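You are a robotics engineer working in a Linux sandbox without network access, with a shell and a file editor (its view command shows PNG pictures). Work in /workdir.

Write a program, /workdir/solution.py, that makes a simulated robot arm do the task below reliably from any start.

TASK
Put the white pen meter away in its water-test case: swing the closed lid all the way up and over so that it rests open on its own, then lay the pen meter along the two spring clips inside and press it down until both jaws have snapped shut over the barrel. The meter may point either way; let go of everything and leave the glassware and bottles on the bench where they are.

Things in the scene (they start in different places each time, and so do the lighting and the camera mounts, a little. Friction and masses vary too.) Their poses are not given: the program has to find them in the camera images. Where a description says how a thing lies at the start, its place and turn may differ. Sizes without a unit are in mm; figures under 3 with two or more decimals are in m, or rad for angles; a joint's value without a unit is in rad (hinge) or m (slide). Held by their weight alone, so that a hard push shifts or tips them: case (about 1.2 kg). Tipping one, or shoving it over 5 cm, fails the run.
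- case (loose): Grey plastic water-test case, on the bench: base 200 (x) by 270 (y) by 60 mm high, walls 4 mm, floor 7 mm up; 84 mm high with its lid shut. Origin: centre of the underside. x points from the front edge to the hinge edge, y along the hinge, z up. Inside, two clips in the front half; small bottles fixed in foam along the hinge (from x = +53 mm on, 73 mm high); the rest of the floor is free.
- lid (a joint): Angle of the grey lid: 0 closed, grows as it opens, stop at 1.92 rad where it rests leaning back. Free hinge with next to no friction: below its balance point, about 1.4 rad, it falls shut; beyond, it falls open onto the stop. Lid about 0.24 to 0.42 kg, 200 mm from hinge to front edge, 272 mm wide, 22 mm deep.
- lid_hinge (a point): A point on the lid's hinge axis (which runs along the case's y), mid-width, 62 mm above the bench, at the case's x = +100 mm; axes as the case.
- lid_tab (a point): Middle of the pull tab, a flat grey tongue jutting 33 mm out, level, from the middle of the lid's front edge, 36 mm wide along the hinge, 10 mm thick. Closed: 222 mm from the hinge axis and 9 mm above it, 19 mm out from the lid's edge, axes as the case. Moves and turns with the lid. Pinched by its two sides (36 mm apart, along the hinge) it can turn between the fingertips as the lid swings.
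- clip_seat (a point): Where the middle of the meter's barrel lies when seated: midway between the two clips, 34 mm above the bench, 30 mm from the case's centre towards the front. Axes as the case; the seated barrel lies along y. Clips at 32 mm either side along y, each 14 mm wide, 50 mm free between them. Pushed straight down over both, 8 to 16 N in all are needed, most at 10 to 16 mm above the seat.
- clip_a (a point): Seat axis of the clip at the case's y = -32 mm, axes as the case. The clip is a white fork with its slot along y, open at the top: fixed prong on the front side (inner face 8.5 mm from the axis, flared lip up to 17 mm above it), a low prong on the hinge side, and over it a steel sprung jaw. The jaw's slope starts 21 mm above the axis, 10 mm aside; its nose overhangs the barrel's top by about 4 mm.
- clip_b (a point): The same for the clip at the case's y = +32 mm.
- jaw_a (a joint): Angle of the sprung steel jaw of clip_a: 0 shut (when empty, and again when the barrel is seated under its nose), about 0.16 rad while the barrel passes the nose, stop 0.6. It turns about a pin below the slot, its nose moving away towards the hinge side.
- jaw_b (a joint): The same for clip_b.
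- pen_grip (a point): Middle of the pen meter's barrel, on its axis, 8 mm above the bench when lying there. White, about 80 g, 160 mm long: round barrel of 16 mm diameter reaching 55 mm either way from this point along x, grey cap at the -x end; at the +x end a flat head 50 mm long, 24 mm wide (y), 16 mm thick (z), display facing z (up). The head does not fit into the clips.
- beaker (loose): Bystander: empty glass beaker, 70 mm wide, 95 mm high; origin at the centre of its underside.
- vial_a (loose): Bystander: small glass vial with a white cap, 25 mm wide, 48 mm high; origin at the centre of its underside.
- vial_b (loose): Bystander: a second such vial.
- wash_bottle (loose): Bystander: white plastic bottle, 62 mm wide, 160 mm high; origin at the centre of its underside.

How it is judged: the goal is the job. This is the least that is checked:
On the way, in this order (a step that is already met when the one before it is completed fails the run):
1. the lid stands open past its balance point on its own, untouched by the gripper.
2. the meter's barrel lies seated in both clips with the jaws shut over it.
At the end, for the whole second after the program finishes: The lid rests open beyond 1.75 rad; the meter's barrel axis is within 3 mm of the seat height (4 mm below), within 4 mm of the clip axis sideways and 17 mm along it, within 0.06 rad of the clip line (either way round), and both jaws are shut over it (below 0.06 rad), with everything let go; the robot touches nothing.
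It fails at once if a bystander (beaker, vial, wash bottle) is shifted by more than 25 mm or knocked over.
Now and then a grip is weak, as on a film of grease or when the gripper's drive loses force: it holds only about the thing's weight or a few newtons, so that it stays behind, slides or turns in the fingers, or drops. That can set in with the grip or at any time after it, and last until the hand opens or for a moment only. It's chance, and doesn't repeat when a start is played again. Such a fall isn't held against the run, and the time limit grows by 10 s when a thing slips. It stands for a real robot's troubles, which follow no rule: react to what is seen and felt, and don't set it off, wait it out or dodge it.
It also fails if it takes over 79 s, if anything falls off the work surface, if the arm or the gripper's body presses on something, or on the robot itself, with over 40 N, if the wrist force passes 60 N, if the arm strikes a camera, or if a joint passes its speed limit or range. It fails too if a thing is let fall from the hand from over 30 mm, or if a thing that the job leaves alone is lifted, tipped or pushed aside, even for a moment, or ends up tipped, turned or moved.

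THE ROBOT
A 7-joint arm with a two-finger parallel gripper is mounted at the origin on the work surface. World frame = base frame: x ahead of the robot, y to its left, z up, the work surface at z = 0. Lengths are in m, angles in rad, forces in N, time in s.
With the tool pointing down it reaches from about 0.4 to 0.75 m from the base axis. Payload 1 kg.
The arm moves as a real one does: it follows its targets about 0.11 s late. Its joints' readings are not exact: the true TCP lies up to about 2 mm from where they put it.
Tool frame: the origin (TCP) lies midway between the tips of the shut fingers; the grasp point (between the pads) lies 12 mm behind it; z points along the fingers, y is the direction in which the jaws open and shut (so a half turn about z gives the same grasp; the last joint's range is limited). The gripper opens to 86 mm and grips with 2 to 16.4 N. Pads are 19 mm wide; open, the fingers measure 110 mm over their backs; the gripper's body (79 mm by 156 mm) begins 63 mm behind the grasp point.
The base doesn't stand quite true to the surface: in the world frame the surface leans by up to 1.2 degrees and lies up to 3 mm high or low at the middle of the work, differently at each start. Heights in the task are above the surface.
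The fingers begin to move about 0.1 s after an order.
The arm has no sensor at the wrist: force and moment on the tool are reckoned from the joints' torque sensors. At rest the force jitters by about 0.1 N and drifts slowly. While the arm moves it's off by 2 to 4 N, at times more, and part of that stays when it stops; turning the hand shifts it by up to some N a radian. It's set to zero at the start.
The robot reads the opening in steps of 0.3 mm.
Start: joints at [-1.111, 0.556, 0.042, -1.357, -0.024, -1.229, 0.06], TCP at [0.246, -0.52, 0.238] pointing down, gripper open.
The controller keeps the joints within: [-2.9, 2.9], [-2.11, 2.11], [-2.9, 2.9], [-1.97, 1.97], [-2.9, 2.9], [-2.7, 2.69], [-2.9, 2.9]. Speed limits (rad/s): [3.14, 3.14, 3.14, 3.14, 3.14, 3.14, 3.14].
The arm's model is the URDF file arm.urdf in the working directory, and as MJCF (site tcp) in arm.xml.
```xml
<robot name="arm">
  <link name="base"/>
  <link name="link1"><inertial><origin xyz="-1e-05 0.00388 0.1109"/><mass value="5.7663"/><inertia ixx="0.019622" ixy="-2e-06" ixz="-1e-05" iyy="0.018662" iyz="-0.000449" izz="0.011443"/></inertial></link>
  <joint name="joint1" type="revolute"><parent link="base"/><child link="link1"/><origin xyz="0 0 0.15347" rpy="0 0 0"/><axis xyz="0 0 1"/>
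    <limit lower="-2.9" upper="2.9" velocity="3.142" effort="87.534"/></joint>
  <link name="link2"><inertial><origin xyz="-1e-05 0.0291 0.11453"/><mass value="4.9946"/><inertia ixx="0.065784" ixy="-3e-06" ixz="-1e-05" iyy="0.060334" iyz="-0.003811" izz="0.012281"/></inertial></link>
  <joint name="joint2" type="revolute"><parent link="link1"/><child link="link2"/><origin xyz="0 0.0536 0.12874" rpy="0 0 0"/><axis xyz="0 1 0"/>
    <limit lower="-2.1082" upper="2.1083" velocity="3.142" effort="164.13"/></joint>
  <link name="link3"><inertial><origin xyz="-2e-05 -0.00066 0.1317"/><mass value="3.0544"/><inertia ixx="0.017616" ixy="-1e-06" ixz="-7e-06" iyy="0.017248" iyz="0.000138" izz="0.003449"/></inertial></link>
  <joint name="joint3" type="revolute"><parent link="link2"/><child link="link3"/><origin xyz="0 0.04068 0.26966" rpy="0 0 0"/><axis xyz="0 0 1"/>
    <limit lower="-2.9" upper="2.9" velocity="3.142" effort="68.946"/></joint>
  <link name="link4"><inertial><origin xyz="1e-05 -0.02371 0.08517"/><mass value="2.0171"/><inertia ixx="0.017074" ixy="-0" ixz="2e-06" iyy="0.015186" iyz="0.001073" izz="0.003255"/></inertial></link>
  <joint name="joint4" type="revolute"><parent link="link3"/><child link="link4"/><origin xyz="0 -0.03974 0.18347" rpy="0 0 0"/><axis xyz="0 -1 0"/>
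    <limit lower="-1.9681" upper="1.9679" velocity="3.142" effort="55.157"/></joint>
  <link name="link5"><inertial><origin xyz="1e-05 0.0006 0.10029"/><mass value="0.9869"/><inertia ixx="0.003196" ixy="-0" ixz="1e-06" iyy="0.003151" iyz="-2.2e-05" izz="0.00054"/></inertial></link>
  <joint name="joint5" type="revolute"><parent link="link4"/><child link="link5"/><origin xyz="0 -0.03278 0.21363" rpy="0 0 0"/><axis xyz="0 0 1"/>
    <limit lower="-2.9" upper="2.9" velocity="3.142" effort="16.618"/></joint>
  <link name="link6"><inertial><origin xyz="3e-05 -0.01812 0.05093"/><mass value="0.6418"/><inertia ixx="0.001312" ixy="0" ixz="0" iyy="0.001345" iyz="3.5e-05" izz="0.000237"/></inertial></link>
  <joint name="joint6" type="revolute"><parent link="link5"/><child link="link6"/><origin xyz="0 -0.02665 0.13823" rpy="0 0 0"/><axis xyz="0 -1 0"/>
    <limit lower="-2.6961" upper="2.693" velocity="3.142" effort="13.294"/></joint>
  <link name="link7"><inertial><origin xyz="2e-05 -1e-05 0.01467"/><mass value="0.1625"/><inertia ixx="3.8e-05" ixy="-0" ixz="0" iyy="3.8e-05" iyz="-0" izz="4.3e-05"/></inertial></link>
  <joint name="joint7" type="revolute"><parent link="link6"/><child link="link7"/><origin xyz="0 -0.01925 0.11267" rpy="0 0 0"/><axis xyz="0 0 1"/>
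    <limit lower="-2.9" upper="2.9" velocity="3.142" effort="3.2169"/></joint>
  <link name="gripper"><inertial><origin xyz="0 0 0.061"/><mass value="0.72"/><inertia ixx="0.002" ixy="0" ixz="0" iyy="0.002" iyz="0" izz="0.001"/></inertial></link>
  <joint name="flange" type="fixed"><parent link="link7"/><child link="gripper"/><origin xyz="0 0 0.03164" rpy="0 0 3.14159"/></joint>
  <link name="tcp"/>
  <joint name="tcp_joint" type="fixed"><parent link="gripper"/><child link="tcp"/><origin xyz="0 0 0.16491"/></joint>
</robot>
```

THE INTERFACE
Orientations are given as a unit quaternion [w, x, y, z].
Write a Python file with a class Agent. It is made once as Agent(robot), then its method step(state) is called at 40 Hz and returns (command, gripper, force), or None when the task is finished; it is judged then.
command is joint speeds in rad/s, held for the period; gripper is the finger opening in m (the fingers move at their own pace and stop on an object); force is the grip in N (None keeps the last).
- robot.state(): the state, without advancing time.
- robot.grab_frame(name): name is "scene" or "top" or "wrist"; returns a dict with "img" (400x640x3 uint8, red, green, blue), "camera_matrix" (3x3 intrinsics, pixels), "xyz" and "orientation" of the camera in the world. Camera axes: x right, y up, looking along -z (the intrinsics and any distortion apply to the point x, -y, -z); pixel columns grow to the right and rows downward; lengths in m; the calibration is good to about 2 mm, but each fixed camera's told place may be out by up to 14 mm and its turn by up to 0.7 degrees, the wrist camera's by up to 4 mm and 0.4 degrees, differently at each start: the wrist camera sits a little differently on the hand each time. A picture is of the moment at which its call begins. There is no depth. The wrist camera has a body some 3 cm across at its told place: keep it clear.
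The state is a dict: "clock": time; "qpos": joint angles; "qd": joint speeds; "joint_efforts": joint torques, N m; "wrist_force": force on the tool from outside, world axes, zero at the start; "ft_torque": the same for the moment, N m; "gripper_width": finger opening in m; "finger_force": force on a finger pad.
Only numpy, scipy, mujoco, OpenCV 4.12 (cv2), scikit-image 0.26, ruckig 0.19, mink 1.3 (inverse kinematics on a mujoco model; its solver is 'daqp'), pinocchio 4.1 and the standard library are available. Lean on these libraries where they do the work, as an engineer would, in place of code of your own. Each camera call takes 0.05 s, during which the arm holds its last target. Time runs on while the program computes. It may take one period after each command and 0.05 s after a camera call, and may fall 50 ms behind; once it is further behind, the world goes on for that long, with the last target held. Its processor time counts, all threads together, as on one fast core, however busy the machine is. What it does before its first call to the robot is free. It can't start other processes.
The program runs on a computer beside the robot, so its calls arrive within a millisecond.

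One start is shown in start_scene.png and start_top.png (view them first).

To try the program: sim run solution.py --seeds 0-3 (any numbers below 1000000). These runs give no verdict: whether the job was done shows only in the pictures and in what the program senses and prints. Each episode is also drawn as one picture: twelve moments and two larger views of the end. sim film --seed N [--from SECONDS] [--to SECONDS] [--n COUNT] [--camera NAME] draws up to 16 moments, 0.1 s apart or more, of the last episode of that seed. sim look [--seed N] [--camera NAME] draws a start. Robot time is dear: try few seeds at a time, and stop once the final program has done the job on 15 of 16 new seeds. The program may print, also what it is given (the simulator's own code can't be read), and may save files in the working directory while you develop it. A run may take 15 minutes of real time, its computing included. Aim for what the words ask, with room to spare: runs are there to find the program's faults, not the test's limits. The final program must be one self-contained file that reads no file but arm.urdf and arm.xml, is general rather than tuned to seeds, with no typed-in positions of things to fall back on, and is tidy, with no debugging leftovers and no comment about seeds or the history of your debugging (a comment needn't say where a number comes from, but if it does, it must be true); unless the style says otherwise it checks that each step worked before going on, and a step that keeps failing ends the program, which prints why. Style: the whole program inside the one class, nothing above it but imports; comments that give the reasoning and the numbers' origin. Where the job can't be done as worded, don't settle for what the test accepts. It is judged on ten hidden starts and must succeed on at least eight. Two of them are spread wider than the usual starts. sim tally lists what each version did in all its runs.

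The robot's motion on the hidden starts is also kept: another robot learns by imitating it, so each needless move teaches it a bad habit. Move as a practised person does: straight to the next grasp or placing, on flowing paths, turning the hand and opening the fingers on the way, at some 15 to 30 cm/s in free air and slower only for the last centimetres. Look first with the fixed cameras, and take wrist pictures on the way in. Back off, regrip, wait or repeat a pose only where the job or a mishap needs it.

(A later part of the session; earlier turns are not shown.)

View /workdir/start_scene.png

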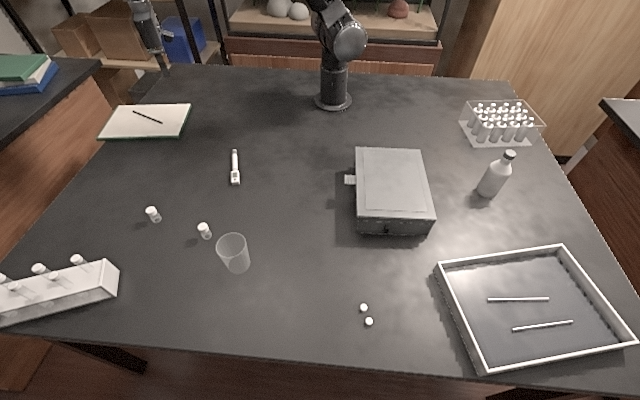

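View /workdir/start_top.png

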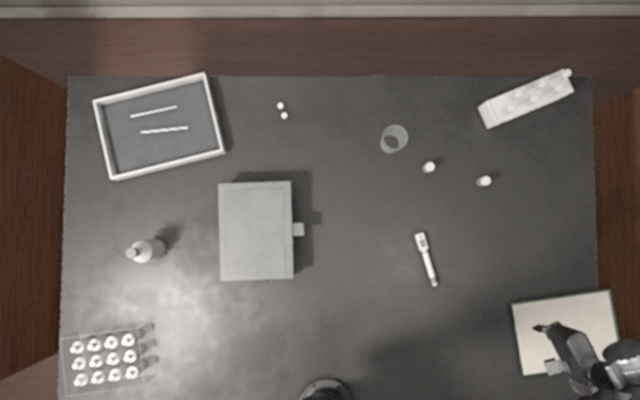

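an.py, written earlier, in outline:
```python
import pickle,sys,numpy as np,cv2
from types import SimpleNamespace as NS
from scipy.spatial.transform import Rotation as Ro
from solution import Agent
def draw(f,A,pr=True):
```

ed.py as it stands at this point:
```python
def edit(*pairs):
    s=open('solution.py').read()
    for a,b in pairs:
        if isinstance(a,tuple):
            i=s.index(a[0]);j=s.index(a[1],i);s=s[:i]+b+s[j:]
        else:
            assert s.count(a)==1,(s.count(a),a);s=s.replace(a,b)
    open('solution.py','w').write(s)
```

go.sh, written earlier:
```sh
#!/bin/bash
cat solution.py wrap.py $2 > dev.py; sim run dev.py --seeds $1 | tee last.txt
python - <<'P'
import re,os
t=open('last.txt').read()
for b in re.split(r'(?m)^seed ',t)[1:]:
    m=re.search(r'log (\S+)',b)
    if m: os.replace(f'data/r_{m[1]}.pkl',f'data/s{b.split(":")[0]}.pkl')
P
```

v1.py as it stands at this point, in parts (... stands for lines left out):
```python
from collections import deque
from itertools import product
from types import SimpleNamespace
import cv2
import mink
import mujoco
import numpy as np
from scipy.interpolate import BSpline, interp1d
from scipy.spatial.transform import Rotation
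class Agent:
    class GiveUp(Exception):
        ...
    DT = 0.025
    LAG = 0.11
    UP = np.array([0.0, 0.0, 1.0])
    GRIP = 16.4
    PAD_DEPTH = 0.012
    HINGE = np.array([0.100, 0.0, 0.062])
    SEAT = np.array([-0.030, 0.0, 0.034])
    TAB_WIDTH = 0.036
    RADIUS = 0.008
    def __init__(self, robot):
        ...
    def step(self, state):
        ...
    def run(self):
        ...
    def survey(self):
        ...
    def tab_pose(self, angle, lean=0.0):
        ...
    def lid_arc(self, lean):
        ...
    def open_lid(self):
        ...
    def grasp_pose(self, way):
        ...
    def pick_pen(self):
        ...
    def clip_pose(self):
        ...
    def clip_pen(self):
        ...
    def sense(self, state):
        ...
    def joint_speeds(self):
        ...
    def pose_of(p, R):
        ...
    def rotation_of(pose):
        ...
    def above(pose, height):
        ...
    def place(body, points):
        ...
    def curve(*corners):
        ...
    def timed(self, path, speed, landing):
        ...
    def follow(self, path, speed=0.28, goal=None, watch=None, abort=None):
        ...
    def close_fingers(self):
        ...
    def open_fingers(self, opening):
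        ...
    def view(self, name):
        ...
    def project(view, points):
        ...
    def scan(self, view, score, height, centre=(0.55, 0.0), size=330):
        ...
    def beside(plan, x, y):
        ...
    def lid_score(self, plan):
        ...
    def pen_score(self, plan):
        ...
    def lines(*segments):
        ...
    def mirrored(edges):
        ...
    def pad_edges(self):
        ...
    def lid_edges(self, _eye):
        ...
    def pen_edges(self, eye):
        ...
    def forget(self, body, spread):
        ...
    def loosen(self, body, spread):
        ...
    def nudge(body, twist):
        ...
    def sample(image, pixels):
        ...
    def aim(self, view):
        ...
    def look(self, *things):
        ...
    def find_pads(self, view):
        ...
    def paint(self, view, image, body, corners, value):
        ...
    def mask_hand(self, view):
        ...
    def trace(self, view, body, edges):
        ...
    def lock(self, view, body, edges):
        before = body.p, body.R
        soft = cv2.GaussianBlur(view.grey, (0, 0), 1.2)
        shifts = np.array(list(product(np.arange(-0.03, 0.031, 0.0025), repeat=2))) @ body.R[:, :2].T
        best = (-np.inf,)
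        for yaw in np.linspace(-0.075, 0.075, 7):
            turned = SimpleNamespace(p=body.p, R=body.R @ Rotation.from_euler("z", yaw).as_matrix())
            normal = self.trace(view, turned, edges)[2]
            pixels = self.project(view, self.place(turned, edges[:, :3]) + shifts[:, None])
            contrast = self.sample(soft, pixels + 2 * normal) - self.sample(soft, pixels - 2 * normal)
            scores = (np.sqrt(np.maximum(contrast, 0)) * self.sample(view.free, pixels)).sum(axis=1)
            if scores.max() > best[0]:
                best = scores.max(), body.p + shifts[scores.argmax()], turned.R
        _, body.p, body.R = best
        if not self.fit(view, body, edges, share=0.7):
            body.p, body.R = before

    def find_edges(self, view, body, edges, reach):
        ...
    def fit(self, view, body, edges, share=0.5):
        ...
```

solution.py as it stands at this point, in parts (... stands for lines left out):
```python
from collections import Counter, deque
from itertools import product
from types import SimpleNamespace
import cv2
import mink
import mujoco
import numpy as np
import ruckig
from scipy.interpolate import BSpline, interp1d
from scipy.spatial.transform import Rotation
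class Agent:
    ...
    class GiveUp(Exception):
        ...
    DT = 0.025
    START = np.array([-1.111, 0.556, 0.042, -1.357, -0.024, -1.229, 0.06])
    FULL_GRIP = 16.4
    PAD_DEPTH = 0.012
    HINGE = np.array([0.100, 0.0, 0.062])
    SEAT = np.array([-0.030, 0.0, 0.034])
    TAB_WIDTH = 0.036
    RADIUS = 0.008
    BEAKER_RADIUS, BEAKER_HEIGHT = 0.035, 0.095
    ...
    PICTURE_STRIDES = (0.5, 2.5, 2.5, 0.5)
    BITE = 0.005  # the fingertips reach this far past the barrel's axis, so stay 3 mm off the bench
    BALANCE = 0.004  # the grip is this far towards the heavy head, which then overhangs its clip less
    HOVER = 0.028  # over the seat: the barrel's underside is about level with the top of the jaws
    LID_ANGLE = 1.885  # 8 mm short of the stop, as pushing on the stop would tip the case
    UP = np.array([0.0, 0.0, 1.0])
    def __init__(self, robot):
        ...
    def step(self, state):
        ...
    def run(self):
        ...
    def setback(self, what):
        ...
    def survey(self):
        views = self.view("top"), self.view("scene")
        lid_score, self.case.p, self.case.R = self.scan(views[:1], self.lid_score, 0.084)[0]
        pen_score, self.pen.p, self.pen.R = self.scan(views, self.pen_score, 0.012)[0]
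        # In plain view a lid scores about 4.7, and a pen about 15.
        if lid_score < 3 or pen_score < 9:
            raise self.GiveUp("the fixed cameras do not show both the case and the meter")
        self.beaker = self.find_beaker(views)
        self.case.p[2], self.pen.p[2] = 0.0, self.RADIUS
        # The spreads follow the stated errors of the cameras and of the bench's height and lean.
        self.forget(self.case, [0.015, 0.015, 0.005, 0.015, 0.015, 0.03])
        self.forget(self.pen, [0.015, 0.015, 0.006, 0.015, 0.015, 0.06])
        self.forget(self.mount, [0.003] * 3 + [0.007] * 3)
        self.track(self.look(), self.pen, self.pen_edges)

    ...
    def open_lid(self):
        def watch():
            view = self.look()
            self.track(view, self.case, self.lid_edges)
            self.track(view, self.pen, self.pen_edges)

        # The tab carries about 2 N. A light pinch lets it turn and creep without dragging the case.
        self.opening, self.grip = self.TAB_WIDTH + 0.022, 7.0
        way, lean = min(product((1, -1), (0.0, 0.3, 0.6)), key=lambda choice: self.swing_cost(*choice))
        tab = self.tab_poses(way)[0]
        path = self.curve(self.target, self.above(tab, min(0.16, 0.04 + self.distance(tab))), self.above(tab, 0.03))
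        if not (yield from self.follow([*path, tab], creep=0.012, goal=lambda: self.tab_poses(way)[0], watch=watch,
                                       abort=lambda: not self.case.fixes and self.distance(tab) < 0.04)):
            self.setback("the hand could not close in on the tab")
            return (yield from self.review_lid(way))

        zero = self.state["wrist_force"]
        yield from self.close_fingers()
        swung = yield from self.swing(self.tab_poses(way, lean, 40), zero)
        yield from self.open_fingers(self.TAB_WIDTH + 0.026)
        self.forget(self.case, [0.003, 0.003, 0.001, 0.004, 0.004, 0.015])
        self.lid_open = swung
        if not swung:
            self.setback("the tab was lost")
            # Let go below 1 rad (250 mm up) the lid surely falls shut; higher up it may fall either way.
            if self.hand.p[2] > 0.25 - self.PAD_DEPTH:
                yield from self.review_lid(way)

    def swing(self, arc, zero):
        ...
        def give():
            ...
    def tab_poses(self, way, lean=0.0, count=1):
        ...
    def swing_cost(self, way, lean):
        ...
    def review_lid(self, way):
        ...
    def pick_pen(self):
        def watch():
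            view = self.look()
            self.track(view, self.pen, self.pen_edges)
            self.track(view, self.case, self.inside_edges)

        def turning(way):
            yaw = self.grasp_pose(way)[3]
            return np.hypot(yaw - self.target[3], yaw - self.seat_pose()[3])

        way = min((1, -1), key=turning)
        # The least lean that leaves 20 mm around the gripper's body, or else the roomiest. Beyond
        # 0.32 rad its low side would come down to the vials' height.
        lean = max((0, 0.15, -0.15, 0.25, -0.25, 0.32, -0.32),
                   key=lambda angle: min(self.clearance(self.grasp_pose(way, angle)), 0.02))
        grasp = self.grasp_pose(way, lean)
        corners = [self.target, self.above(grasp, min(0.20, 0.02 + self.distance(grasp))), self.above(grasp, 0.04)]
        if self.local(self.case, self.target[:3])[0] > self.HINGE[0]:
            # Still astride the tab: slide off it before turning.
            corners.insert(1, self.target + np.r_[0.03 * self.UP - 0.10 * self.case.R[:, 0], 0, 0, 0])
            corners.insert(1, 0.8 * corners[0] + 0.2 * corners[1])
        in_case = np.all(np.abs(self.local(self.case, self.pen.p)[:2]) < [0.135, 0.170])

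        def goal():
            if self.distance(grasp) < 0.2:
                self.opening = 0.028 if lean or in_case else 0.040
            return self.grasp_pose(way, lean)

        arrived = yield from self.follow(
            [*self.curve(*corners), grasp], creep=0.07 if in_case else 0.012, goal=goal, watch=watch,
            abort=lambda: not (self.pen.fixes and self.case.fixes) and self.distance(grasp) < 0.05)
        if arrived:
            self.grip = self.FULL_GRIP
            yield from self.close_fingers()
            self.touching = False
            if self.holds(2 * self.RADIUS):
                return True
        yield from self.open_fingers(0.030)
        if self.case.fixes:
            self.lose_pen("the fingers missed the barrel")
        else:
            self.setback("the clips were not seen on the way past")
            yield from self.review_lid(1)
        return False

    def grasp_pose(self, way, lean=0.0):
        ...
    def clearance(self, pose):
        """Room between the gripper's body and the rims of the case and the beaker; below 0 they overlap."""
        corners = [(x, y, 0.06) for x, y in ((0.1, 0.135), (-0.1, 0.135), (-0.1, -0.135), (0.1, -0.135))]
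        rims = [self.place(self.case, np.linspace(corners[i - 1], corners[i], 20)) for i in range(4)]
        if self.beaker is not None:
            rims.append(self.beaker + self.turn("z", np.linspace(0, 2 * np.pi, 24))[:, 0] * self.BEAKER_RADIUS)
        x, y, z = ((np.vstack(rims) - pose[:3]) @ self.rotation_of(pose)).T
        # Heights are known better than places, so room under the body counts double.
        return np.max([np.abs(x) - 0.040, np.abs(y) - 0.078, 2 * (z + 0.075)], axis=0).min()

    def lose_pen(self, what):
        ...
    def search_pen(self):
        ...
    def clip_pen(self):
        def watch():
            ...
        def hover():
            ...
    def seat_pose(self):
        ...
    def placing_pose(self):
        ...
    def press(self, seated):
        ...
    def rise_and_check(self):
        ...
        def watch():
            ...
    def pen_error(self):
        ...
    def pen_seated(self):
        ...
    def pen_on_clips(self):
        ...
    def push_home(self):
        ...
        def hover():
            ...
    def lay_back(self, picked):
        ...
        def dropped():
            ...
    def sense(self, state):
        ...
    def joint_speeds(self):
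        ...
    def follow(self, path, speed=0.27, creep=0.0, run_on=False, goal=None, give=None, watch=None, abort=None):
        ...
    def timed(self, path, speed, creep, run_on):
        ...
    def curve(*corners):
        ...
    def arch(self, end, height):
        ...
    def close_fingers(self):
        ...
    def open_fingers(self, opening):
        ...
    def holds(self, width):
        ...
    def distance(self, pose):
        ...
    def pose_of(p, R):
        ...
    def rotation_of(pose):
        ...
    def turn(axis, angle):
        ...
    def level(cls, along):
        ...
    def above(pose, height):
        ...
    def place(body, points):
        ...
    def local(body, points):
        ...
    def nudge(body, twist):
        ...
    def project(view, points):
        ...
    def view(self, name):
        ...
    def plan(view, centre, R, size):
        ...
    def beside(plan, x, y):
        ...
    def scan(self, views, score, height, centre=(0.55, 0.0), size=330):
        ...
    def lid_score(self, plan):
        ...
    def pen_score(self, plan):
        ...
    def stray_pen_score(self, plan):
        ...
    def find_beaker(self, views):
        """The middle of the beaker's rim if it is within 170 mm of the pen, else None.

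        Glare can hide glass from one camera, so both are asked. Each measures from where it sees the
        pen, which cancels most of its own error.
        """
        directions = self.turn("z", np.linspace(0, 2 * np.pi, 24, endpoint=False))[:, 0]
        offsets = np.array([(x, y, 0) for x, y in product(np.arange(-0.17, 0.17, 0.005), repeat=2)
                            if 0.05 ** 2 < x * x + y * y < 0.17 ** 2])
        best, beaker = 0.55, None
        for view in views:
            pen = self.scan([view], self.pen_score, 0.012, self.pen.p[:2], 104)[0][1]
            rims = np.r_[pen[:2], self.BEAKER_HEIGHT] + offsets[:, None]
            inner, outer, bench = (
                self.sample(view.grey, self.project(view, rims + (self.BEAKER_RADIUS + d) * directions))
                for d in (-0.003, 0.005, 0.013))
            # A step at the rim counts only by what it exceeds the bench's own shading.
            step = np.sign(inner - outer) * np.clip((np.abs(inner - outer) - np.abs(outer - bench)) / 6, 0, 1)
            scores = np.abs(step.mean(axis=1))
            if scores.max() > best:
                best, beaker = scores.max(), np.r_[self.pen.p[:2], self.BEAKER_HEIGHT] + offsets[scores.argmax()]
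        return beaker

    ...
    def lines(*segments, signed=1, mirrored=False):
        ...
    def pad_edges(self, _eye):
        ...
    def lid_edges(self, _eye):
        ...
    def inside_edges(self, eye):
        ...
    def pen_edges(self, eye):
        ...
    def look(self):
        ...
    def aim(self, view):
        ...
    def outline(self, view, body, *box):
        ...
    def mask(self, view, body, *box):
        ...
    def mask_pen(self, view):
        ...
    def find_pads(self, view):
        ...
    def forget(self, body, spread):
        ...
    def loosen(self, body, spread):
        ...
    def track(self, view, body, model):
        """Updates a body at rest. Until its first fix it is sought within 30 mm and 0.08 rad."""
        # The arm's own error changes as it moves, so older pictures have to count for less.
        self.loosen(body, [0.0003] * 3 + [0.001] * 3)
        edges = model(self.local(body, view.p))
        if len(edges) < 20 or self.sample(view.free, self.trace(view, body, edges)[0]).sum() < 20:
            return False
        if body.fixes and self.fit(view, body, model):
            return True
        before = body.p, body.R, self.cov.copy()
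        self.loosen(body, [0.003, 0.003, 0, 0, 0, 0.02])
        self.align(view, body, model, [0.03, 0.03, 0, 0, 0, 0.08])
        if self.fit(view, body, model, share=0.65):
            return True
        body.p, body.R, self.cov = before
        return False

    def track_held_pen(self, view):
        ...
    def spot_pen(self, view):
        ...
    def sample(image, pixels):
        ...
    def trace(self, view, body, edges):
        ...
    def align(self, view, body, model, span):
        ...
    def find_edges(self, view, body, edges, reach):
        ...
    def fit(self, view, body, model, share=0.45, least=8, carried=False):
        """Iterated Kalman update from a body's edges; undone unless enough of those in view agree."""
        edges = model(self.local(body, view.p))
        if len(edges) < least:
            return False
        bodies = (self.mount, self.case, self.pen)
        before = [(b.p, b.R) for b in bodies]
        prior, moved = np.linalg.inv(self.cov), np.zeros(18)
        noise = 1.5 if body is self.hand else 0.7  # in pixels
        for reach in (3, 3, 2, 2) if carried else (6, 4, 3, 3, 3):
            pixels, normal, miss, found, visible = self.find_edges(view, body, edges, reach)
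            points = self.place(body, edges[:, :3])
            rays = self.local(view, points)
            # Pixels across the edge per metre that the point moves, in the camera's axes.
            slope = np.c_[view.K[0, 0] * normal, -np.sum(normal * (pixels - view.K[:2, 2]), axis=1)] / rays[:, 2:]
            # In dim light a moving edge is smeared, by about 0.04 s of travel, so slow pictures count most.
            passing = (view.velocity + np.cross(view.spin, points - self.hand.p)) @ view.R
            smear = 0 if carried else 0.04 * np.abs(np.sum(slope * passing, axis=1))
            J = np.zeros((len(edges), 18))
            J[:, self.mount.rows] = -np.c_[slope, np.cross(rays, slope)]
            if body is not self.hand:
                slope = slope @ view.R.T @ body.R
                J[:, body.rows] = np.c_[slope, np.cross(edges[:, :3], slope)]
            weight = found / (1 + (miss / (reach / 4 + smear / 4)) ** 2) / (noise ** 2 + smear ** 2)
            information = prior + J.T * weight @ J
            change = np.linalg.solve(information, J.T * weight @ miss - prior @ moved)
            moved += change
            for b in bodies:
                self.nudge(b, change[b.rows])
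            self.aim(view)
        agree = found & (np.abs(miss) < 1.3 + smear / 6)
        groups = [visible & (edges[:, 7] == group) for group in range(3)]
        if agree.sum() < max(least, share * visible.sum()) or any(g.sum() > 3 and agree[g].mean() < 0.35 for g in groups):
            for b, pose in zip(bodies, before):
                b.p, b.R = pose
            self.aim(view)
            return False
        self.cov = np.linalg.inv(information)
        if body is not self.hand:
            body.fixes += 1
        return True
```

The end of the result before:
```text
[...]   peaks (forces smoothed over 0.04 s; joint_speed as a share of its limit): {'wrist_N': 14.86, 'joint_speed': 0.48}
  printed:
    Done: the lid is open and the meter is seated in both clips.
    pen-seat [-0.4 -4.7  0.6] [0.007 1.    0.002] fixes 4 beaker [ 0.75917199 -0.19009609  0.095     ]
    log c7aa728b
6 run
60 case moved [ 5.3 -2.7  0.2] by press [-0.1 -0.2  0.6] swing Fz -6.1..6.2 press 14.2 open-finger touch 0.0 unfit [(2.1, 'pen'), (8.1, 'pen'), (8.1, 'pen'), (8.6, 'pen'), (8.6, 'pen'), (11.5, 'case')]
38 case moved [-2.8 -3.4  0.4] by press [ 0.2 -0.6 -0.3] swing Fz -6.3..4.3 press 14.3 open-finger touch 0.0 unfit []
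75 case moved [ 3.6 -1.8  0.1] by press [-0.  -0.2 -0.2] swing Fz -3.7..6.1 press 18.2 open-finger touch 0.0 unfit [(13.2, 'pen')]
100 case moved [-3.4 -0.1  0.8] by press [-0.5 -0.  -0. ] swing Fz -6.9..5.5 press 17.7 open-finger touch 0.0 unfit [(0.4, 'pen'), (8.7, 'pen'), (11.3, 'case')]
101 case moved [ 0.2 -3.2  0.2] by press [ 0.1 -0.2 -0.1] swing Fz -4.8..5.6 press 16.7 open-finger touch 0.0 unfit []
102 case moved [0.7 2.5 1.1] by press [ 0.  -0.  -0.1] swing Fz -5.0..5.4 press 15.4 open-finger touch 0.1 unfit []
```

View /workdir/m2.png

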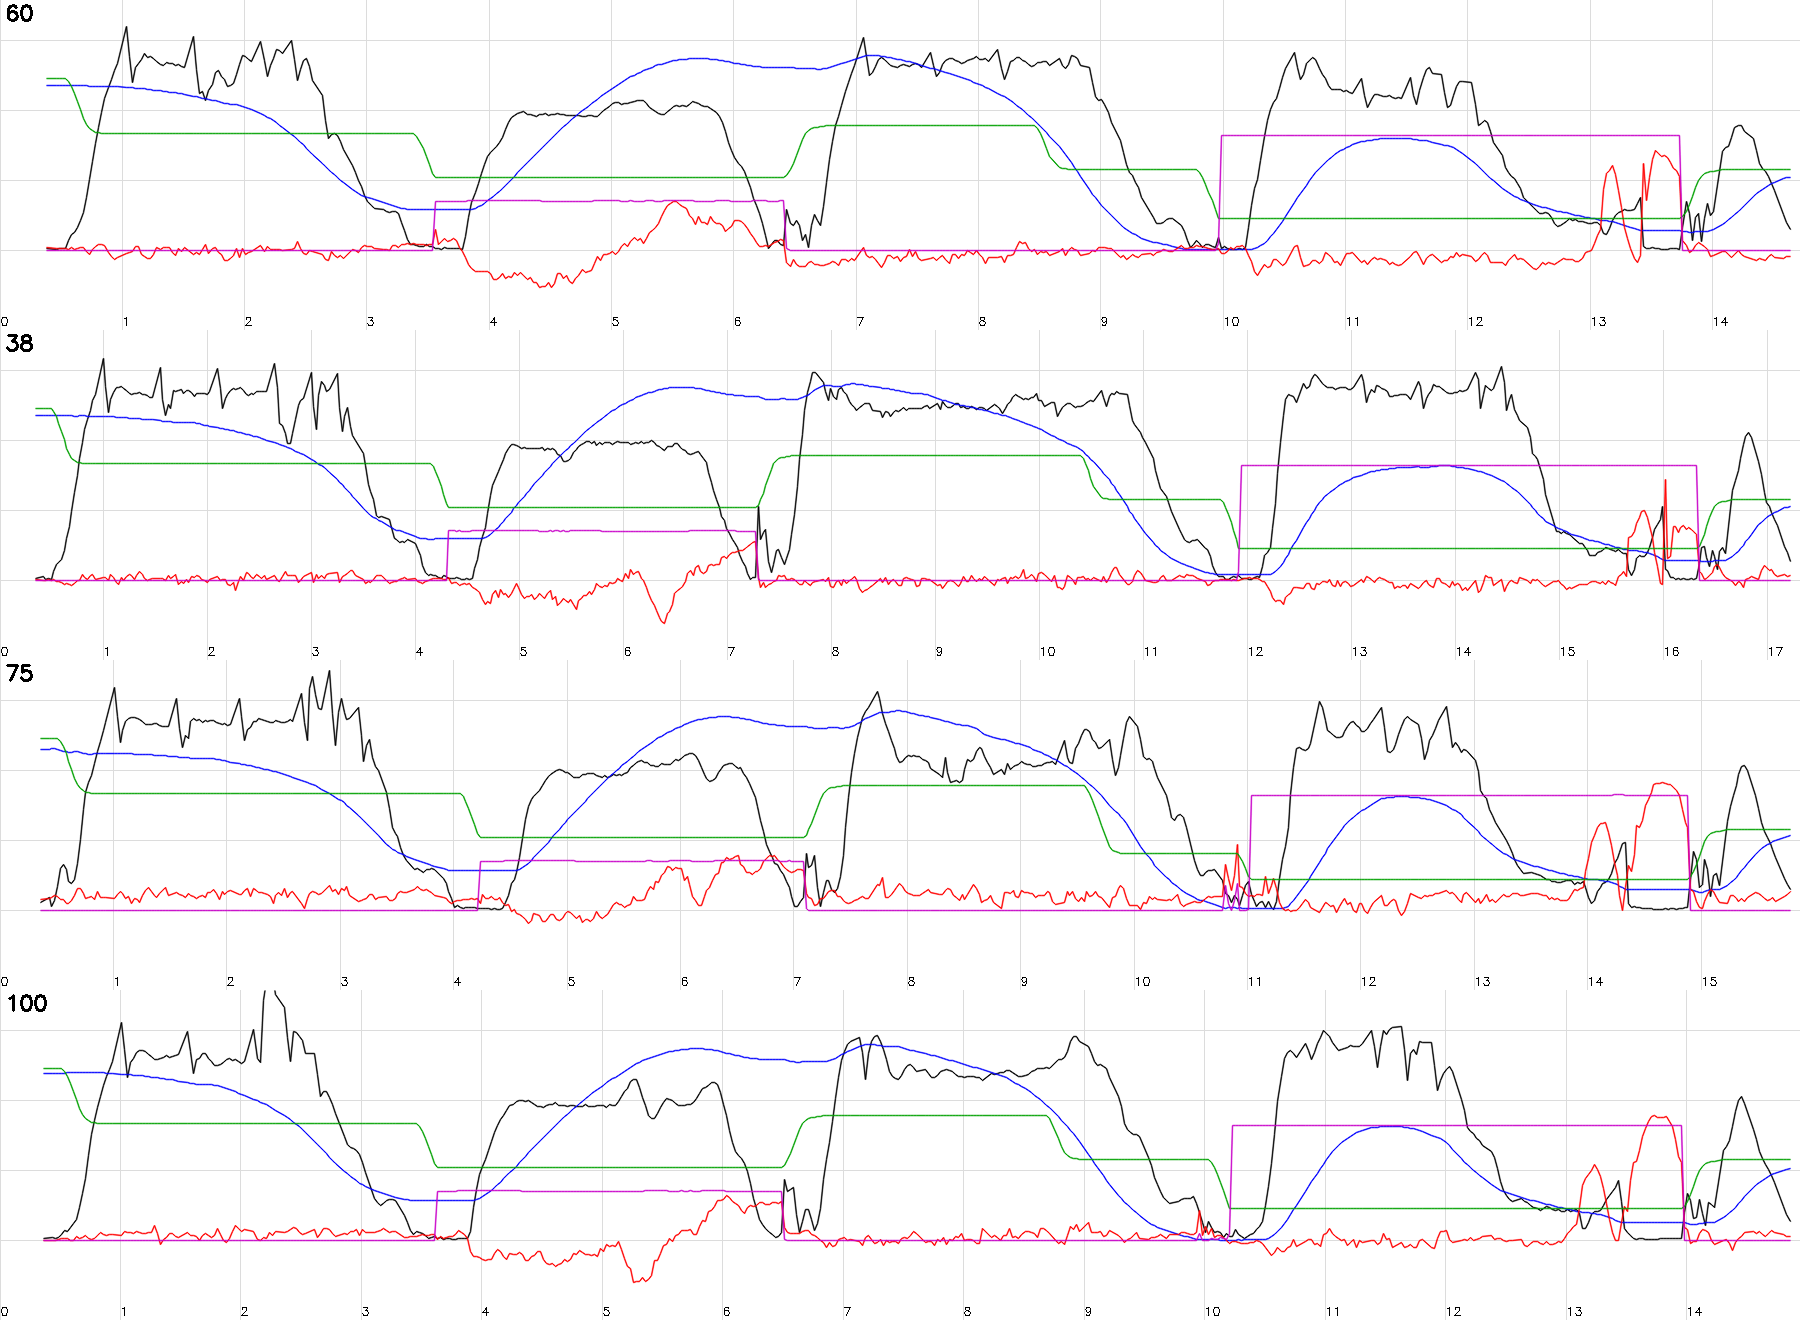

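```bash
cd /workdir; python an.py 75 f 11 14 | cut -c1-200;python an.py 60 f 8 10 | cut -c1-200; python an.py 100 f 0 10.2 2| cut -c1-220; python - <<'E'
from an import *
A=Agent(None);im=[]
for s,ts in ((100,(.4,8.7,9.2)),(75,(13.2,)),(60,(8.1,8.6))):
    F=pickle.load(open(f'data/s{s}.pkl','rb'))[1]
    for t in ts: im.append(draw(min(F,key=lambda f:abs(f['st']['clock']-t)),A)[0])
sheet(im)
for s in (1,2,3,14,36,38,60,68,75,100,101,102):
    F=pickle.load(open(f'data/s{s}.pkl','rb'))[1];f=[f for f in F if f['hand'][0][2]<.03][0];g=[f for f in F if f['st']['clock']>5][0]
    print(s,'coarse err case',(F[2]['pre'][1][0]-g['pre'][1][0])*1e3,np.degrees(Ro.from_matrix(F[2]['pre'][1][1].T@g['pre'][1][1]).as_rotvec()[2:]),'pen',(F[2]['pre'][2][0]-f['pre'][2][0])*1e3,np.degrees(Ro.from_matrix(F[2]['pre'][2][1].T@f['pre'][2][1]).as_rotvec()[2:]))
E
```

View /workdir/m.png

```text
21 11.56 wrist z48 m[  84.5    6.1 -145.3] | pen ok 11/15,6/6,6/6 [ 613.4 -189.    50.1] [ 42.3   1.1 -17.8]
22 12.11 wrist z152 m[  84.5    6.2 -145.3] | pen ok 13/15,6/6,6/6 [ 626.  -108.6  154.2] [ 31.5   0.6 -13.1]
23 12.43 wrist z161 m[  84.5    6.2 -145.3] | pen ok 10/15,6/6,6/6 [638.8 -27.2 163.6] [21.6  0.2 -8.2] | case ok 14/14,22/24 [660.7 141.4  -2.1] [94.7 -0.3  0. ]
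24 12.68 wrist z154 m[  84.5    6.3 -145.3] | pen ok 10/15,6/6,6/6 [647.9  34.  156.6] [13.9  0.1 -4.4] | case ok 8/10,23/23 [660.8 141.4  -2. ] [94.7 -0.3  0.1]
25 12.93 wrist z129 m[  84.5    6.3 -145.3] | pen ok 6/15,6/6,6/6 [654.5  90.4 130.8] [ 7.4  0.3 -0.9] | case ok 9/9,16/16 [660.8 141.5  -1.9] [94.6 -0.3  0.1]
26 13.18 wrist z90 m[  84.5    6.3 -145.3] | pen NO 5/15,6/6,6/6 [660.  109.4  92.2] [4.8 0.1 0.3] | case ok 8/8,26/26 [660.7 141.6  -2.1] [94.8 -0.3  0.1]
27 13.43 wrist z68 m[  84.5    6.3 -145.3] | pen ok 8/15,6/6,6/6 [660.6 110.6  70.1] [4.5 0.  0.3] | case ok 8/8,26/26 [660.5 141.6  -2.2] [94.8 -0.3  0.1]
12 8.08 wrist z231 m[  78.7    1.8 -146.1] | pad ok 16/18 | pen NO 2/14,0/6,0/0 [ 443.7 -333.     3.1] [-62.6   0.8  -0. ] | pen NO 15/20,2/6,0/0 [ 429.  -312.8    3.4] [-64.    0.8  -0. ] | case ok 9
13 8.58 wrist z163 m[  78.7    1.7 -146.1] | pen NO 1/26,2/6,0/6 [ 443.7 -333.1    3. ] [-62.6   0.8  -0. ] | pen NO 26/26,2/6,2/6 [ 444.3 -339.     3. ] [-63.    0.8  -0. ]
14 8.83 wrist z105 m[  78.7    1.7 -146.1] | pad ok 17/18 | pen ok 26/26,4/6,2/6 [ 443.5 -335.4    3.2] [-62.9   0.6  -0. ]
15 9.08 wrist z49 m[  78.5    1.7 -146.3] | pad ok 14/18 | pen ok 26/26,6/6,6/6 [ 444.2 -335.3    4.1] [-62.9   0.6   0. ]
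16 9.33 wrist z17 m[  78.5    1.9 -146.3] | pad ok 14/18 | pen ok 26/26,6/6,6/6 [ 444.6 -334.9    5.5] [-63.    0.5   0.1]
17 9.58 wrist z5 m[  78.6    2.3 -146.3] | pad ok 17/18 | pen ok 26/26,6/6,6/6 [ 444.7 -334.9    6. ] [-63.    0.5   0.2]
0 0.00 top z238 m[0. 0. 0.]
1 0.05 scene z238 m[0. 0. 0.]
2 0.36 wrist z238 m[0. 0. 0.] | pad ok 16/18 | pen NO 9/20,6/6,4/4 [ 582.7 -343.6    8. ] [-38.9   0.    0. ]
3 0.93 wrist z238 m[  82.8    5.5 -143.4] | pad ok 13/18 | pen ok 20/25,6/6,4/4 [ 588.4 -339.6    7.4] [-39.1  -0.   -0. ]
4 1.48 wrist z227 m[  82.9    5.5 -143.5] | pad ok 16/18 | pen ok 24/26,6/6,6/6 [ 587.9 -336.6    5.6] [-38.3   0.   -0. ]
5 2.03 wrist z206 m[  83.     5.3 -143.4] | pad ok 14/18 | case ok 8/8,13/13 [631.5 -20.3  -1.7] [63.9 -0.1  0.1] | pen ok 23/26,4/6,0/6 [ 586.1 -335.3    6.2] [-37.7  -0.1   0. ]
6 2.28 wrist z186 m[  83.5    4.6 -143.2] | pad ok 15/18 | case ok 7/7,13/13 [630.3 -18.4  -2.3] [64.2 -0.1  0.2] | pen ok 9/26,4/6,4/6 [ 585.6 -334.6    5.8] [-37.7  -0.1   0. ]
7 2.53 wrist z154 m[  83.7    4.2 -143.2] | pad ok 17/18 | case ok 15/15,13/13 [628.8 -17.8  -2.8] [64.5  0.   0.3] | pen ok 10/21,4/6,2/4 [ 585.3 -334.2    5. ] [-37.5  -0.1   0. ]
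8 2.78 wrist z109 m[  83.7    3.8 -143.3] | pad ok 12/18 | case ok 13/14,15/15 [627.2 -18.7  -2.7] [64.7 -0.1  0.4]
9 3.03 wrist z76 m[  83.2    3.6 -143.6] | pad ok 13/18 | case ok 9/10,14/14 [627.1 -18.6  -2.4] [64.7 -0.2  0.5]
10 3.28 wrist z61 m[  83.2    3.6 -143.8] | pad ok 13/18 | case ok 6/8,14/14 [627.5 -18.4  -2.2] [64.8 -0.4  0.6]
11 7.06 wrist z271 m[  83.2    3.6 -143.9] | pad ok 16/18
12 7.61 wrist z269 m[  83.2    3.6 -143.9] | pad ok 15/18 | case ok 14/14,19/24 [624.7 -23.   -2.2] [65.6 -0.4  0.6]
13 8.16 wrist z243 m[  83.3    3.6 -144. ] | pad ok 14/18 | case ok 12/12,18/24 [624.7 -23.3  -2.1] [65.4 -0.4  0.6]
14 8.71 wrist z189 m[  83.3    3.6 -144. ] | pen NO 0/26,6/6,2/6 [ 585.2 -335.3    5.3] [-37.5  -0.2   0. ] | pen ok 25/26,4/6,6/6 [ 583.3 -340.5    5.4] [-35.7  -0.2  -0. ]
15 8.96 wrist z140 m[  83.3    3.6 -144. ] | pad ok 17/18 | pen ok 25/26,2/6,6/6 [ 583.  -340.     5.4] [-35.7  -0.2  -0. ]
16 9.21 wrist z80 m[  83.4    3.6 -144. ] | pad ok 12/18 | pen ok 24/26,6/6,6/6 [ 583.9 -337.7    5.6] [-36.   -0.1  -0. ]
17 9.46 wrist z35 m[  83.6    3.8 -143.8] | pad ok 13/18 | pen ok 23/26,4/6,6/6 [ 583.7 -337.4    5.6] [-36.   0.  -0.]
18 9.71 wrist z12 m[  83.6    3.8 -143.8] | pad ok 15/18 | pen ok 24/26,4/6,6/6 [ 583.9 -336.8    5.7] [-36.    0.6   0. ]
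1 coarse err case [-10.8  17.8  -0.5] [-2.] pen [-10.   19.9  -1.2] [-2.2]
2 coarse err case [8.3 2.3 1.3] [-0.9] pen [11.4  2.7  3.1] [-2.]
3 coarse err case [ 1.1 -9.1  2.4] [1.7] pen [-1.  -4.9  8.5] [1.1]
14 coarse err case [-3.5  9.4 -0.9] [-1.6] pen [-2.8  9.8 -3.3] [-0.5]
36 coarse err case [ 0.4 -6.7 -2.1] [1.5] pen [-9.4 -5.7 -3.4] [-0.7]
38 coarse err case [6.6 9.4 0. ] [-0.4] pen [ 9.4  7.8 -5.2] [-1.8]
60 coarse err case [15.3 -1.6  1. ] [0.1] pen [16.6 -1.9  3.9] [1.1]
68 coarse err case [18.5  7.9 -0.6] [-0.3] pen [24.1  9.3 -3.3] [-2.4]
75 coarse err case [-14.6  -3.3   2.3] [-1.9] pen [-6.7 -0.9  4.1] [-1.5]
100 coarse err case [ -7.3 -20.3   2.2] [0.8] pen [ -5.9 -19.    2.4] [-0.]
101 coarse err case [-2.  -3.7  0.6] [2.] pen [-3.2 -1.6  1.9] [1.5]
102 coarse err case [12.5  6.1  3.9] [0.2] pen [12.6  7.4  4. ] [-1.]
```

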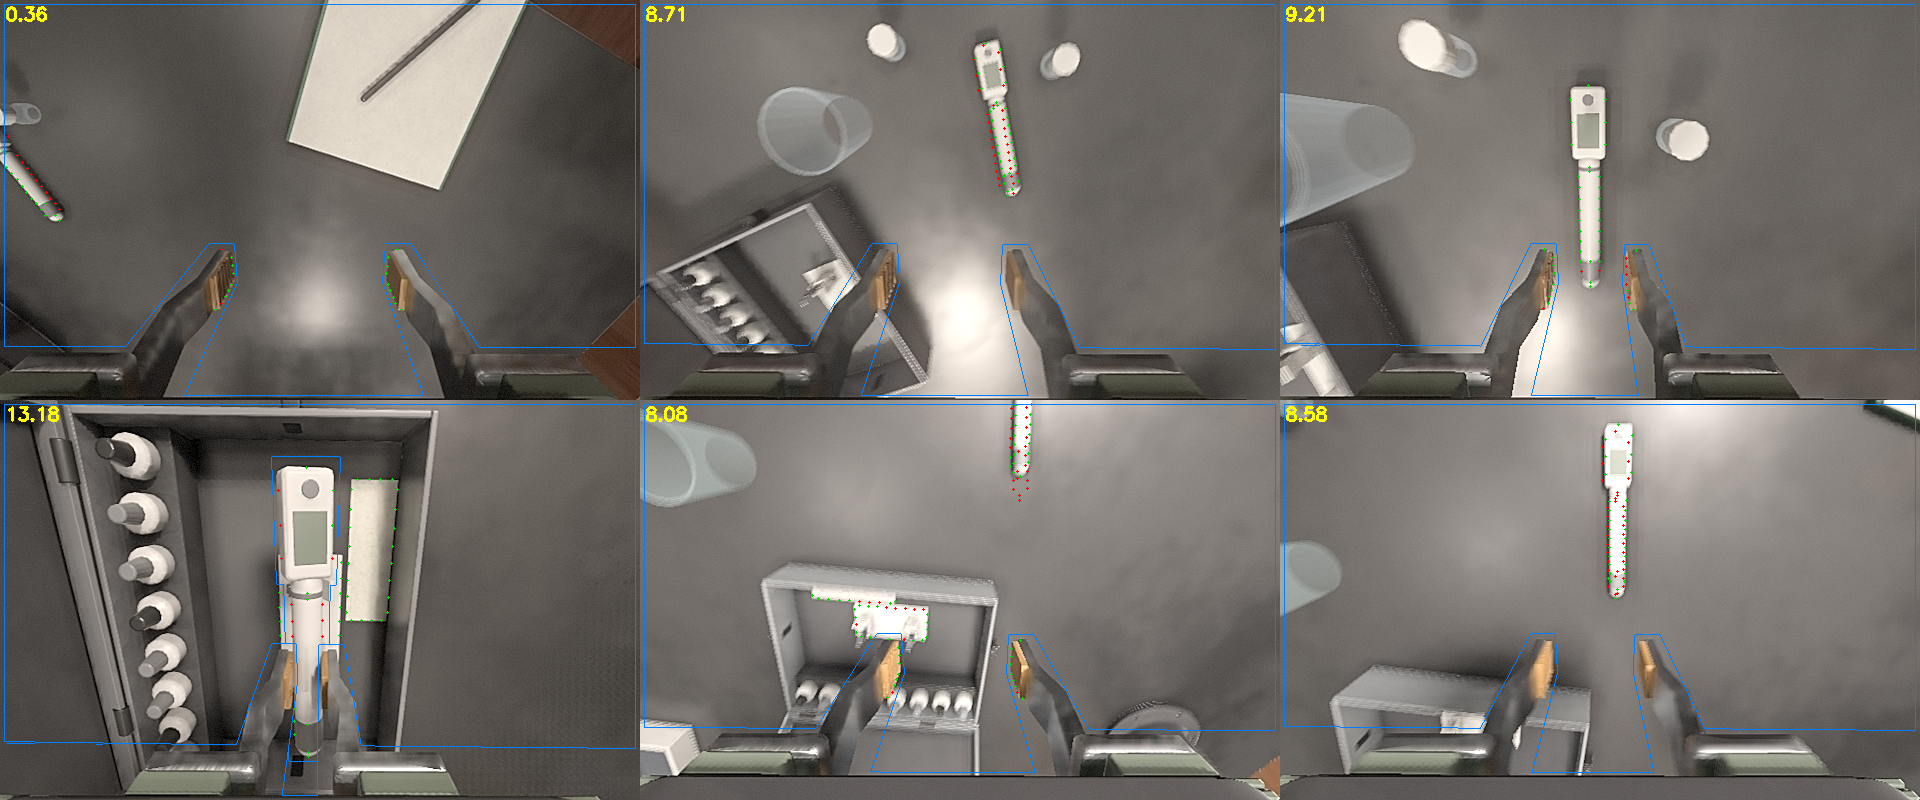

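```bash
cd /workdir; cat > t15.py <<'E'
from an import *
exec(open('solution.py').read().replace("            moved += change\n","            moved += change; print(np.where(found,miss,np.nan)[:32],moved[12:]*1e3)\n").replace("        if agree.sum() <","        print(agree.sum(),visible.sum(),[(g.sum(),agree[g].sum()) for g in groups])\n        if agree.sum() <"))
F=pickle.load(open('data/s75.pkl','rb'))[1];f=F[26];A=Agent(None);A.sense(f['st']);A.cov=f['cov']
for b,x in zip((A.mount,A.case,A.pen),f['pre']):b.p,b.R,b.fixes=x
n,ok,e,A.pen.p,A.pen.R,vp,vR,free=f['fits'][0];A.forget(A.pen,[0.0015, 0.0002, 0.0004, 0.001, 0.01, 0.002])
v=NS(p=vp,R=vR,K=f['K'],free=free,velocity=np.zeros(3),spin=np.zeros(3),grey=cv2.GaussianBlur(cv2.cvtColor(f['rgb'],cv2.COLOR_RGB2GRAY).astype(np.float32),(0,0),.8))
print(A.fit(v,A.pen,A.pen_edges,share=.3,carried=True))
E
python t15.py
```

```text
[ 0.   nan  0.   nan  0.5  nan  nan  nan  nan  nan  nan  nan  nan  nan  2.8  2.   2.2  2.2  1.5  2.5 -2.8  1.8  nan  0.2  nan  0.   0.   0.2 -0.2 -0.5 -0.2  0. ] [-0.   0.  -0.  -0.   0.5  0.4]
[ 0.   nan  0.   nan  0.5  nan  nan  nan  nan  nan  nan  nan  nan  nan  2.8  2.   2.2  2.2  1.8  2.2 -2.5  1.5  nan  0.   nan  0.   0.   0.5 -0.2 -0.5 -0.2  0. ] [-0.   0.  -0.  -0.   0.7  0.5]
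[ 0.   nan  0.   nan  0.5  nan  nan  nan  nan  nan  nan  nan  nan  nan  nan  nan  nan  nan  1.8  nan  nan  1.5  nan  0.   nan  0.   0.   0.2 -0.2 -0.5 -0.2  0. ] [-0.   0.  -0.  -0.   1.1  0.4]
[ 0.   nan  0.   nan  0.5  nan  nan  nan  nan  nan  nan  nan  nan  nan  nan  nan  nan  nan  1.8  nan  nan  1.5  nan  0.   nan  0.   0.   0.2 -0.2 -0.5 -0.2  0. ] [-0.  -0.  -0.  -0.   1.4  0.3]
17 27 [(np.int64(15), np.int64(5)), (np.int64(6), np.int64(6)), (np.int64(6), np.int64(6))]
False
```

```bash
cd /workdir; python - <<'E'
from ed import edit
edit(
('''        groups = [visible & (edges[:, 7] == group) for group in range(3)]
        if agree.sum() < max(least, share * visible.sum()) or any(g.sum() > 3 and agree[g].mean() < 0.35 for g in groups):
''','''        groups = [agree[visible & (edges[:, 7] == group)] for group in (1, 2)]
        if agree.sum() < max(least, share * visible.sum()) or any(len(g) > 3 and g.mean() < 0.35 for g in groups):
'''),
("        self.track(self.look(), self.pen, self.pen_edges)\n",'''        self.roughly_placed = [body for body in (self.case, self.pen, self.beaker) if body]
        self.watch_bench()

    def watch_bench(self):
        """Refines the shut case and the pen. The first fix also shows the top camera's error for the rest."""
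        view = self.look()
        for body, model in ((self.case, self.lid_edges), (self.pen, self.pen_edges)):
            before = body.p
            if self.track(view, body, model):
                for other in self.roughly_placed:
                    if other is not body:
                        other.p = other.p + (body.p - before) * [1, 1, 0]
                self.roughly_placed = []
'''),
('''        def watch():
            view = self.look()
            self.track(view, self.case, self.lid_edges)
            self.track(view, self.pen, self.pen_edges)

''',''),
('''        if not (yield from self.follow([*path, tab], creep=0.012, goal=lambda: self.tab_poses(way)[0], watch=watch,
                                       abort=lambda: not self.case.fixes and self.distance(tab) < 0.04)):
''','''        arrived = yield from self.follow(
            [*path, tab], creep=0.012, goal=lambda: self.tab_poses(way)[0], watch=self.watch_bench,
            abort=lambda: not self.case.fixes and self.distance(tab) < 0.04)
        if not arrived:
'''),
("        if self.beaker is not None:\n            rims.append(self.beaker + ","        if self.beaker:\n            rims.append(self.beaker.p + "),
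("                best, beaker = scores.max(), np.r_[self.pen.p[:2], self.BEAKER_HEIGHT] + offsets[scores.argmax()]\n","                best = scores.max()\n                beaker = SimpleNamespace(p=np.r_[self.pen.p[:2], self.BEAKER_HEIGHT] + offsets[scores.argmax()])\n"),
('''        if len(edges) < 20 or self.sample(view.free, self.trace(view, body, edges)[0]).sum() < 20:
            return False
''','''        if len(edges):
            edges = edges[self.sample(view.free, self.trace(view, body, edges)[0]) > 0]
        if len(edges) < 20 or any(np.sum(edges[:, 7] == group) < 4 for group in (1, 2)):
            return False
'''),
("Until its first fix it is sought within 30 mm and 0.08 rad.","If it is not where expected, it is sought within 35 mm and 0.08 rad."),
("[0.03, 0.03, 0, 0, 0, 0.08]","[0.035, 0.035, 0, 0, 0, 0.08]"),
)
E
cat > fault.py <<'E'

_B2=Agent
class Agent(_B2):
    def __init__(s,r): super().__init__(r); s.ta=s.tb=None; s.done=False
    def step(s,st):
        o=super().step(st)
        if o is None: return o
        c,w,f=o;t=st['clock'];gw=st['gripper_width'];loc=s.local(s.case,s.hand.p)
        if s.ta is None and w==0 and .03<gw<.04 and not s.lid_open and TAB(loc): s.ta=t;print('inject tab',t)
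        if s.ta and t<s.ta+.3 and w==0: w=.0395
        if s.tb is None and w==0 and .012<gw<.02 and s.lid_open and PEN(loc): s.tb=t;print('inject pen',t)
        if s.tb and not s.done:
            if w>0: s.done=True
            elif MODE=='drop' and t<s.tb+.25: w=.019
            elif MODE=='weak': f=2.
        return c,w,f
E
cat > fi.sh <<'E'
#!/bin/bash
(cat fault.py; echo "TAB=lambda l: $2"; echo "PEN=lambda l: $3"; echo "MODE='$4'") > f_.py; ./go.sh $1 f_.py
E
chmod +x fi.sh; ./fi.sh 103 "l[2]>.15" "l[2]>.10" drop; ./fi.sh 104 "l[0]>.02" "l[2]>.03" weak; ./fi.sh 105 "l[2]>.062" "l[0]>-.13" drop
```

```text
seed 103: ran (24.46 s, 0.46 s of it while the program computed)
  peaks (forces smoothed over 0.04 s; joint_speed as a share of its limit): {'wrist_N': 19.54, 'joint_speed': 0.26}
  printed:
    inject tab 4.8
    At 5.5 s the tab was lost.
    inject pen 15.025
    At 15.7 s the meter slipped in the fingers.
    Done: the lid is open and the meter is seated in both clips.
    pen-seat [-0.3  5.8 -0.5] [0.002 1.    0.018] fixes 4 beaker None
    log 189e0a9b
seed 103 drawn, picture: /workdir/pics/film_25_103.png
1 run
seed 104: ran (26.32 s, 0.89 s of it while the program computed)
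  peaks (forces smoothed over 0.04 s; joint_speed as a share of its limit): {'wrist_N': 28.02, 'joint_speed': 0.34}
  printed:
    inject tab 5.75
    At 10.4 s the fingers missed the barrel.
    inject pen 12.375
    At 16.3 s the meter slipped in the fingers.
    Done: the lid is open and the meter is seated in both clips.
    pen-seat [-0.3  3.   0.4] [0.006 1.    0.014] fixes 4 beaker namespace(p=array([ 0.65605593, -0.21158674,  0.095     ]))
    log 879b2c9d
seed 104 drawn, picture: /workdir/pics/film_26_104.png
1 run
seed 105: stopped at 30.82 s: the program stopped with an error, or used up its computing time (30.82 s, 1.52 s of it while the program computed)
  peaks (forces smoothed over 0.04 s; joint_speed as a share of its limit): {'wrist_N': 27.97, 'joint_speed': 0.69}
  printed:
    Traceback (most recent call last):
      File "/workdir/dev.py", line 962, in step
        o=super().step(st)
      File "/workdir/dev.py", line 954, in step
        print('pen-seat',((s.local(s.case,s.pen.p)-s.SEAT)*1e3).round(1),s.pen_error()[1].round(3),'fixes',s.pen.fixes,'beaker',s.beaker);print('log',s.id); _pk.dump((s.L,s.F),open(f'data/r_{s.id}.pkl','wb'))
                                                                                                                                                             ~~~~~~~~^^^^^^^^^^^^^^^^^^^^^^^^^^^^^^^^^^^^^^^^^^^
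    OSError: [Errno 27] File too large
    inject tab 4.6083
    At 5.4 s the tab was lost.
    inject pen 16.0333
    At 16.7 s the meter slipped in the fingers.
    At 21.4 s the fingers missed the barrel.
    At 24.1 s the fingers missed the barrel.
    At 27.1 s the fingers missed the barrel.
    Giving up: the fingers missed the barrel, four times
    pen-seat [-55.8 -92.6 -37.5] [0.036 0.843 0.536] fixes 2 beaker None
    log da44f3c4
seed 105 drawn, picture: /workdir/pics/film_27_105.png
1 run
```

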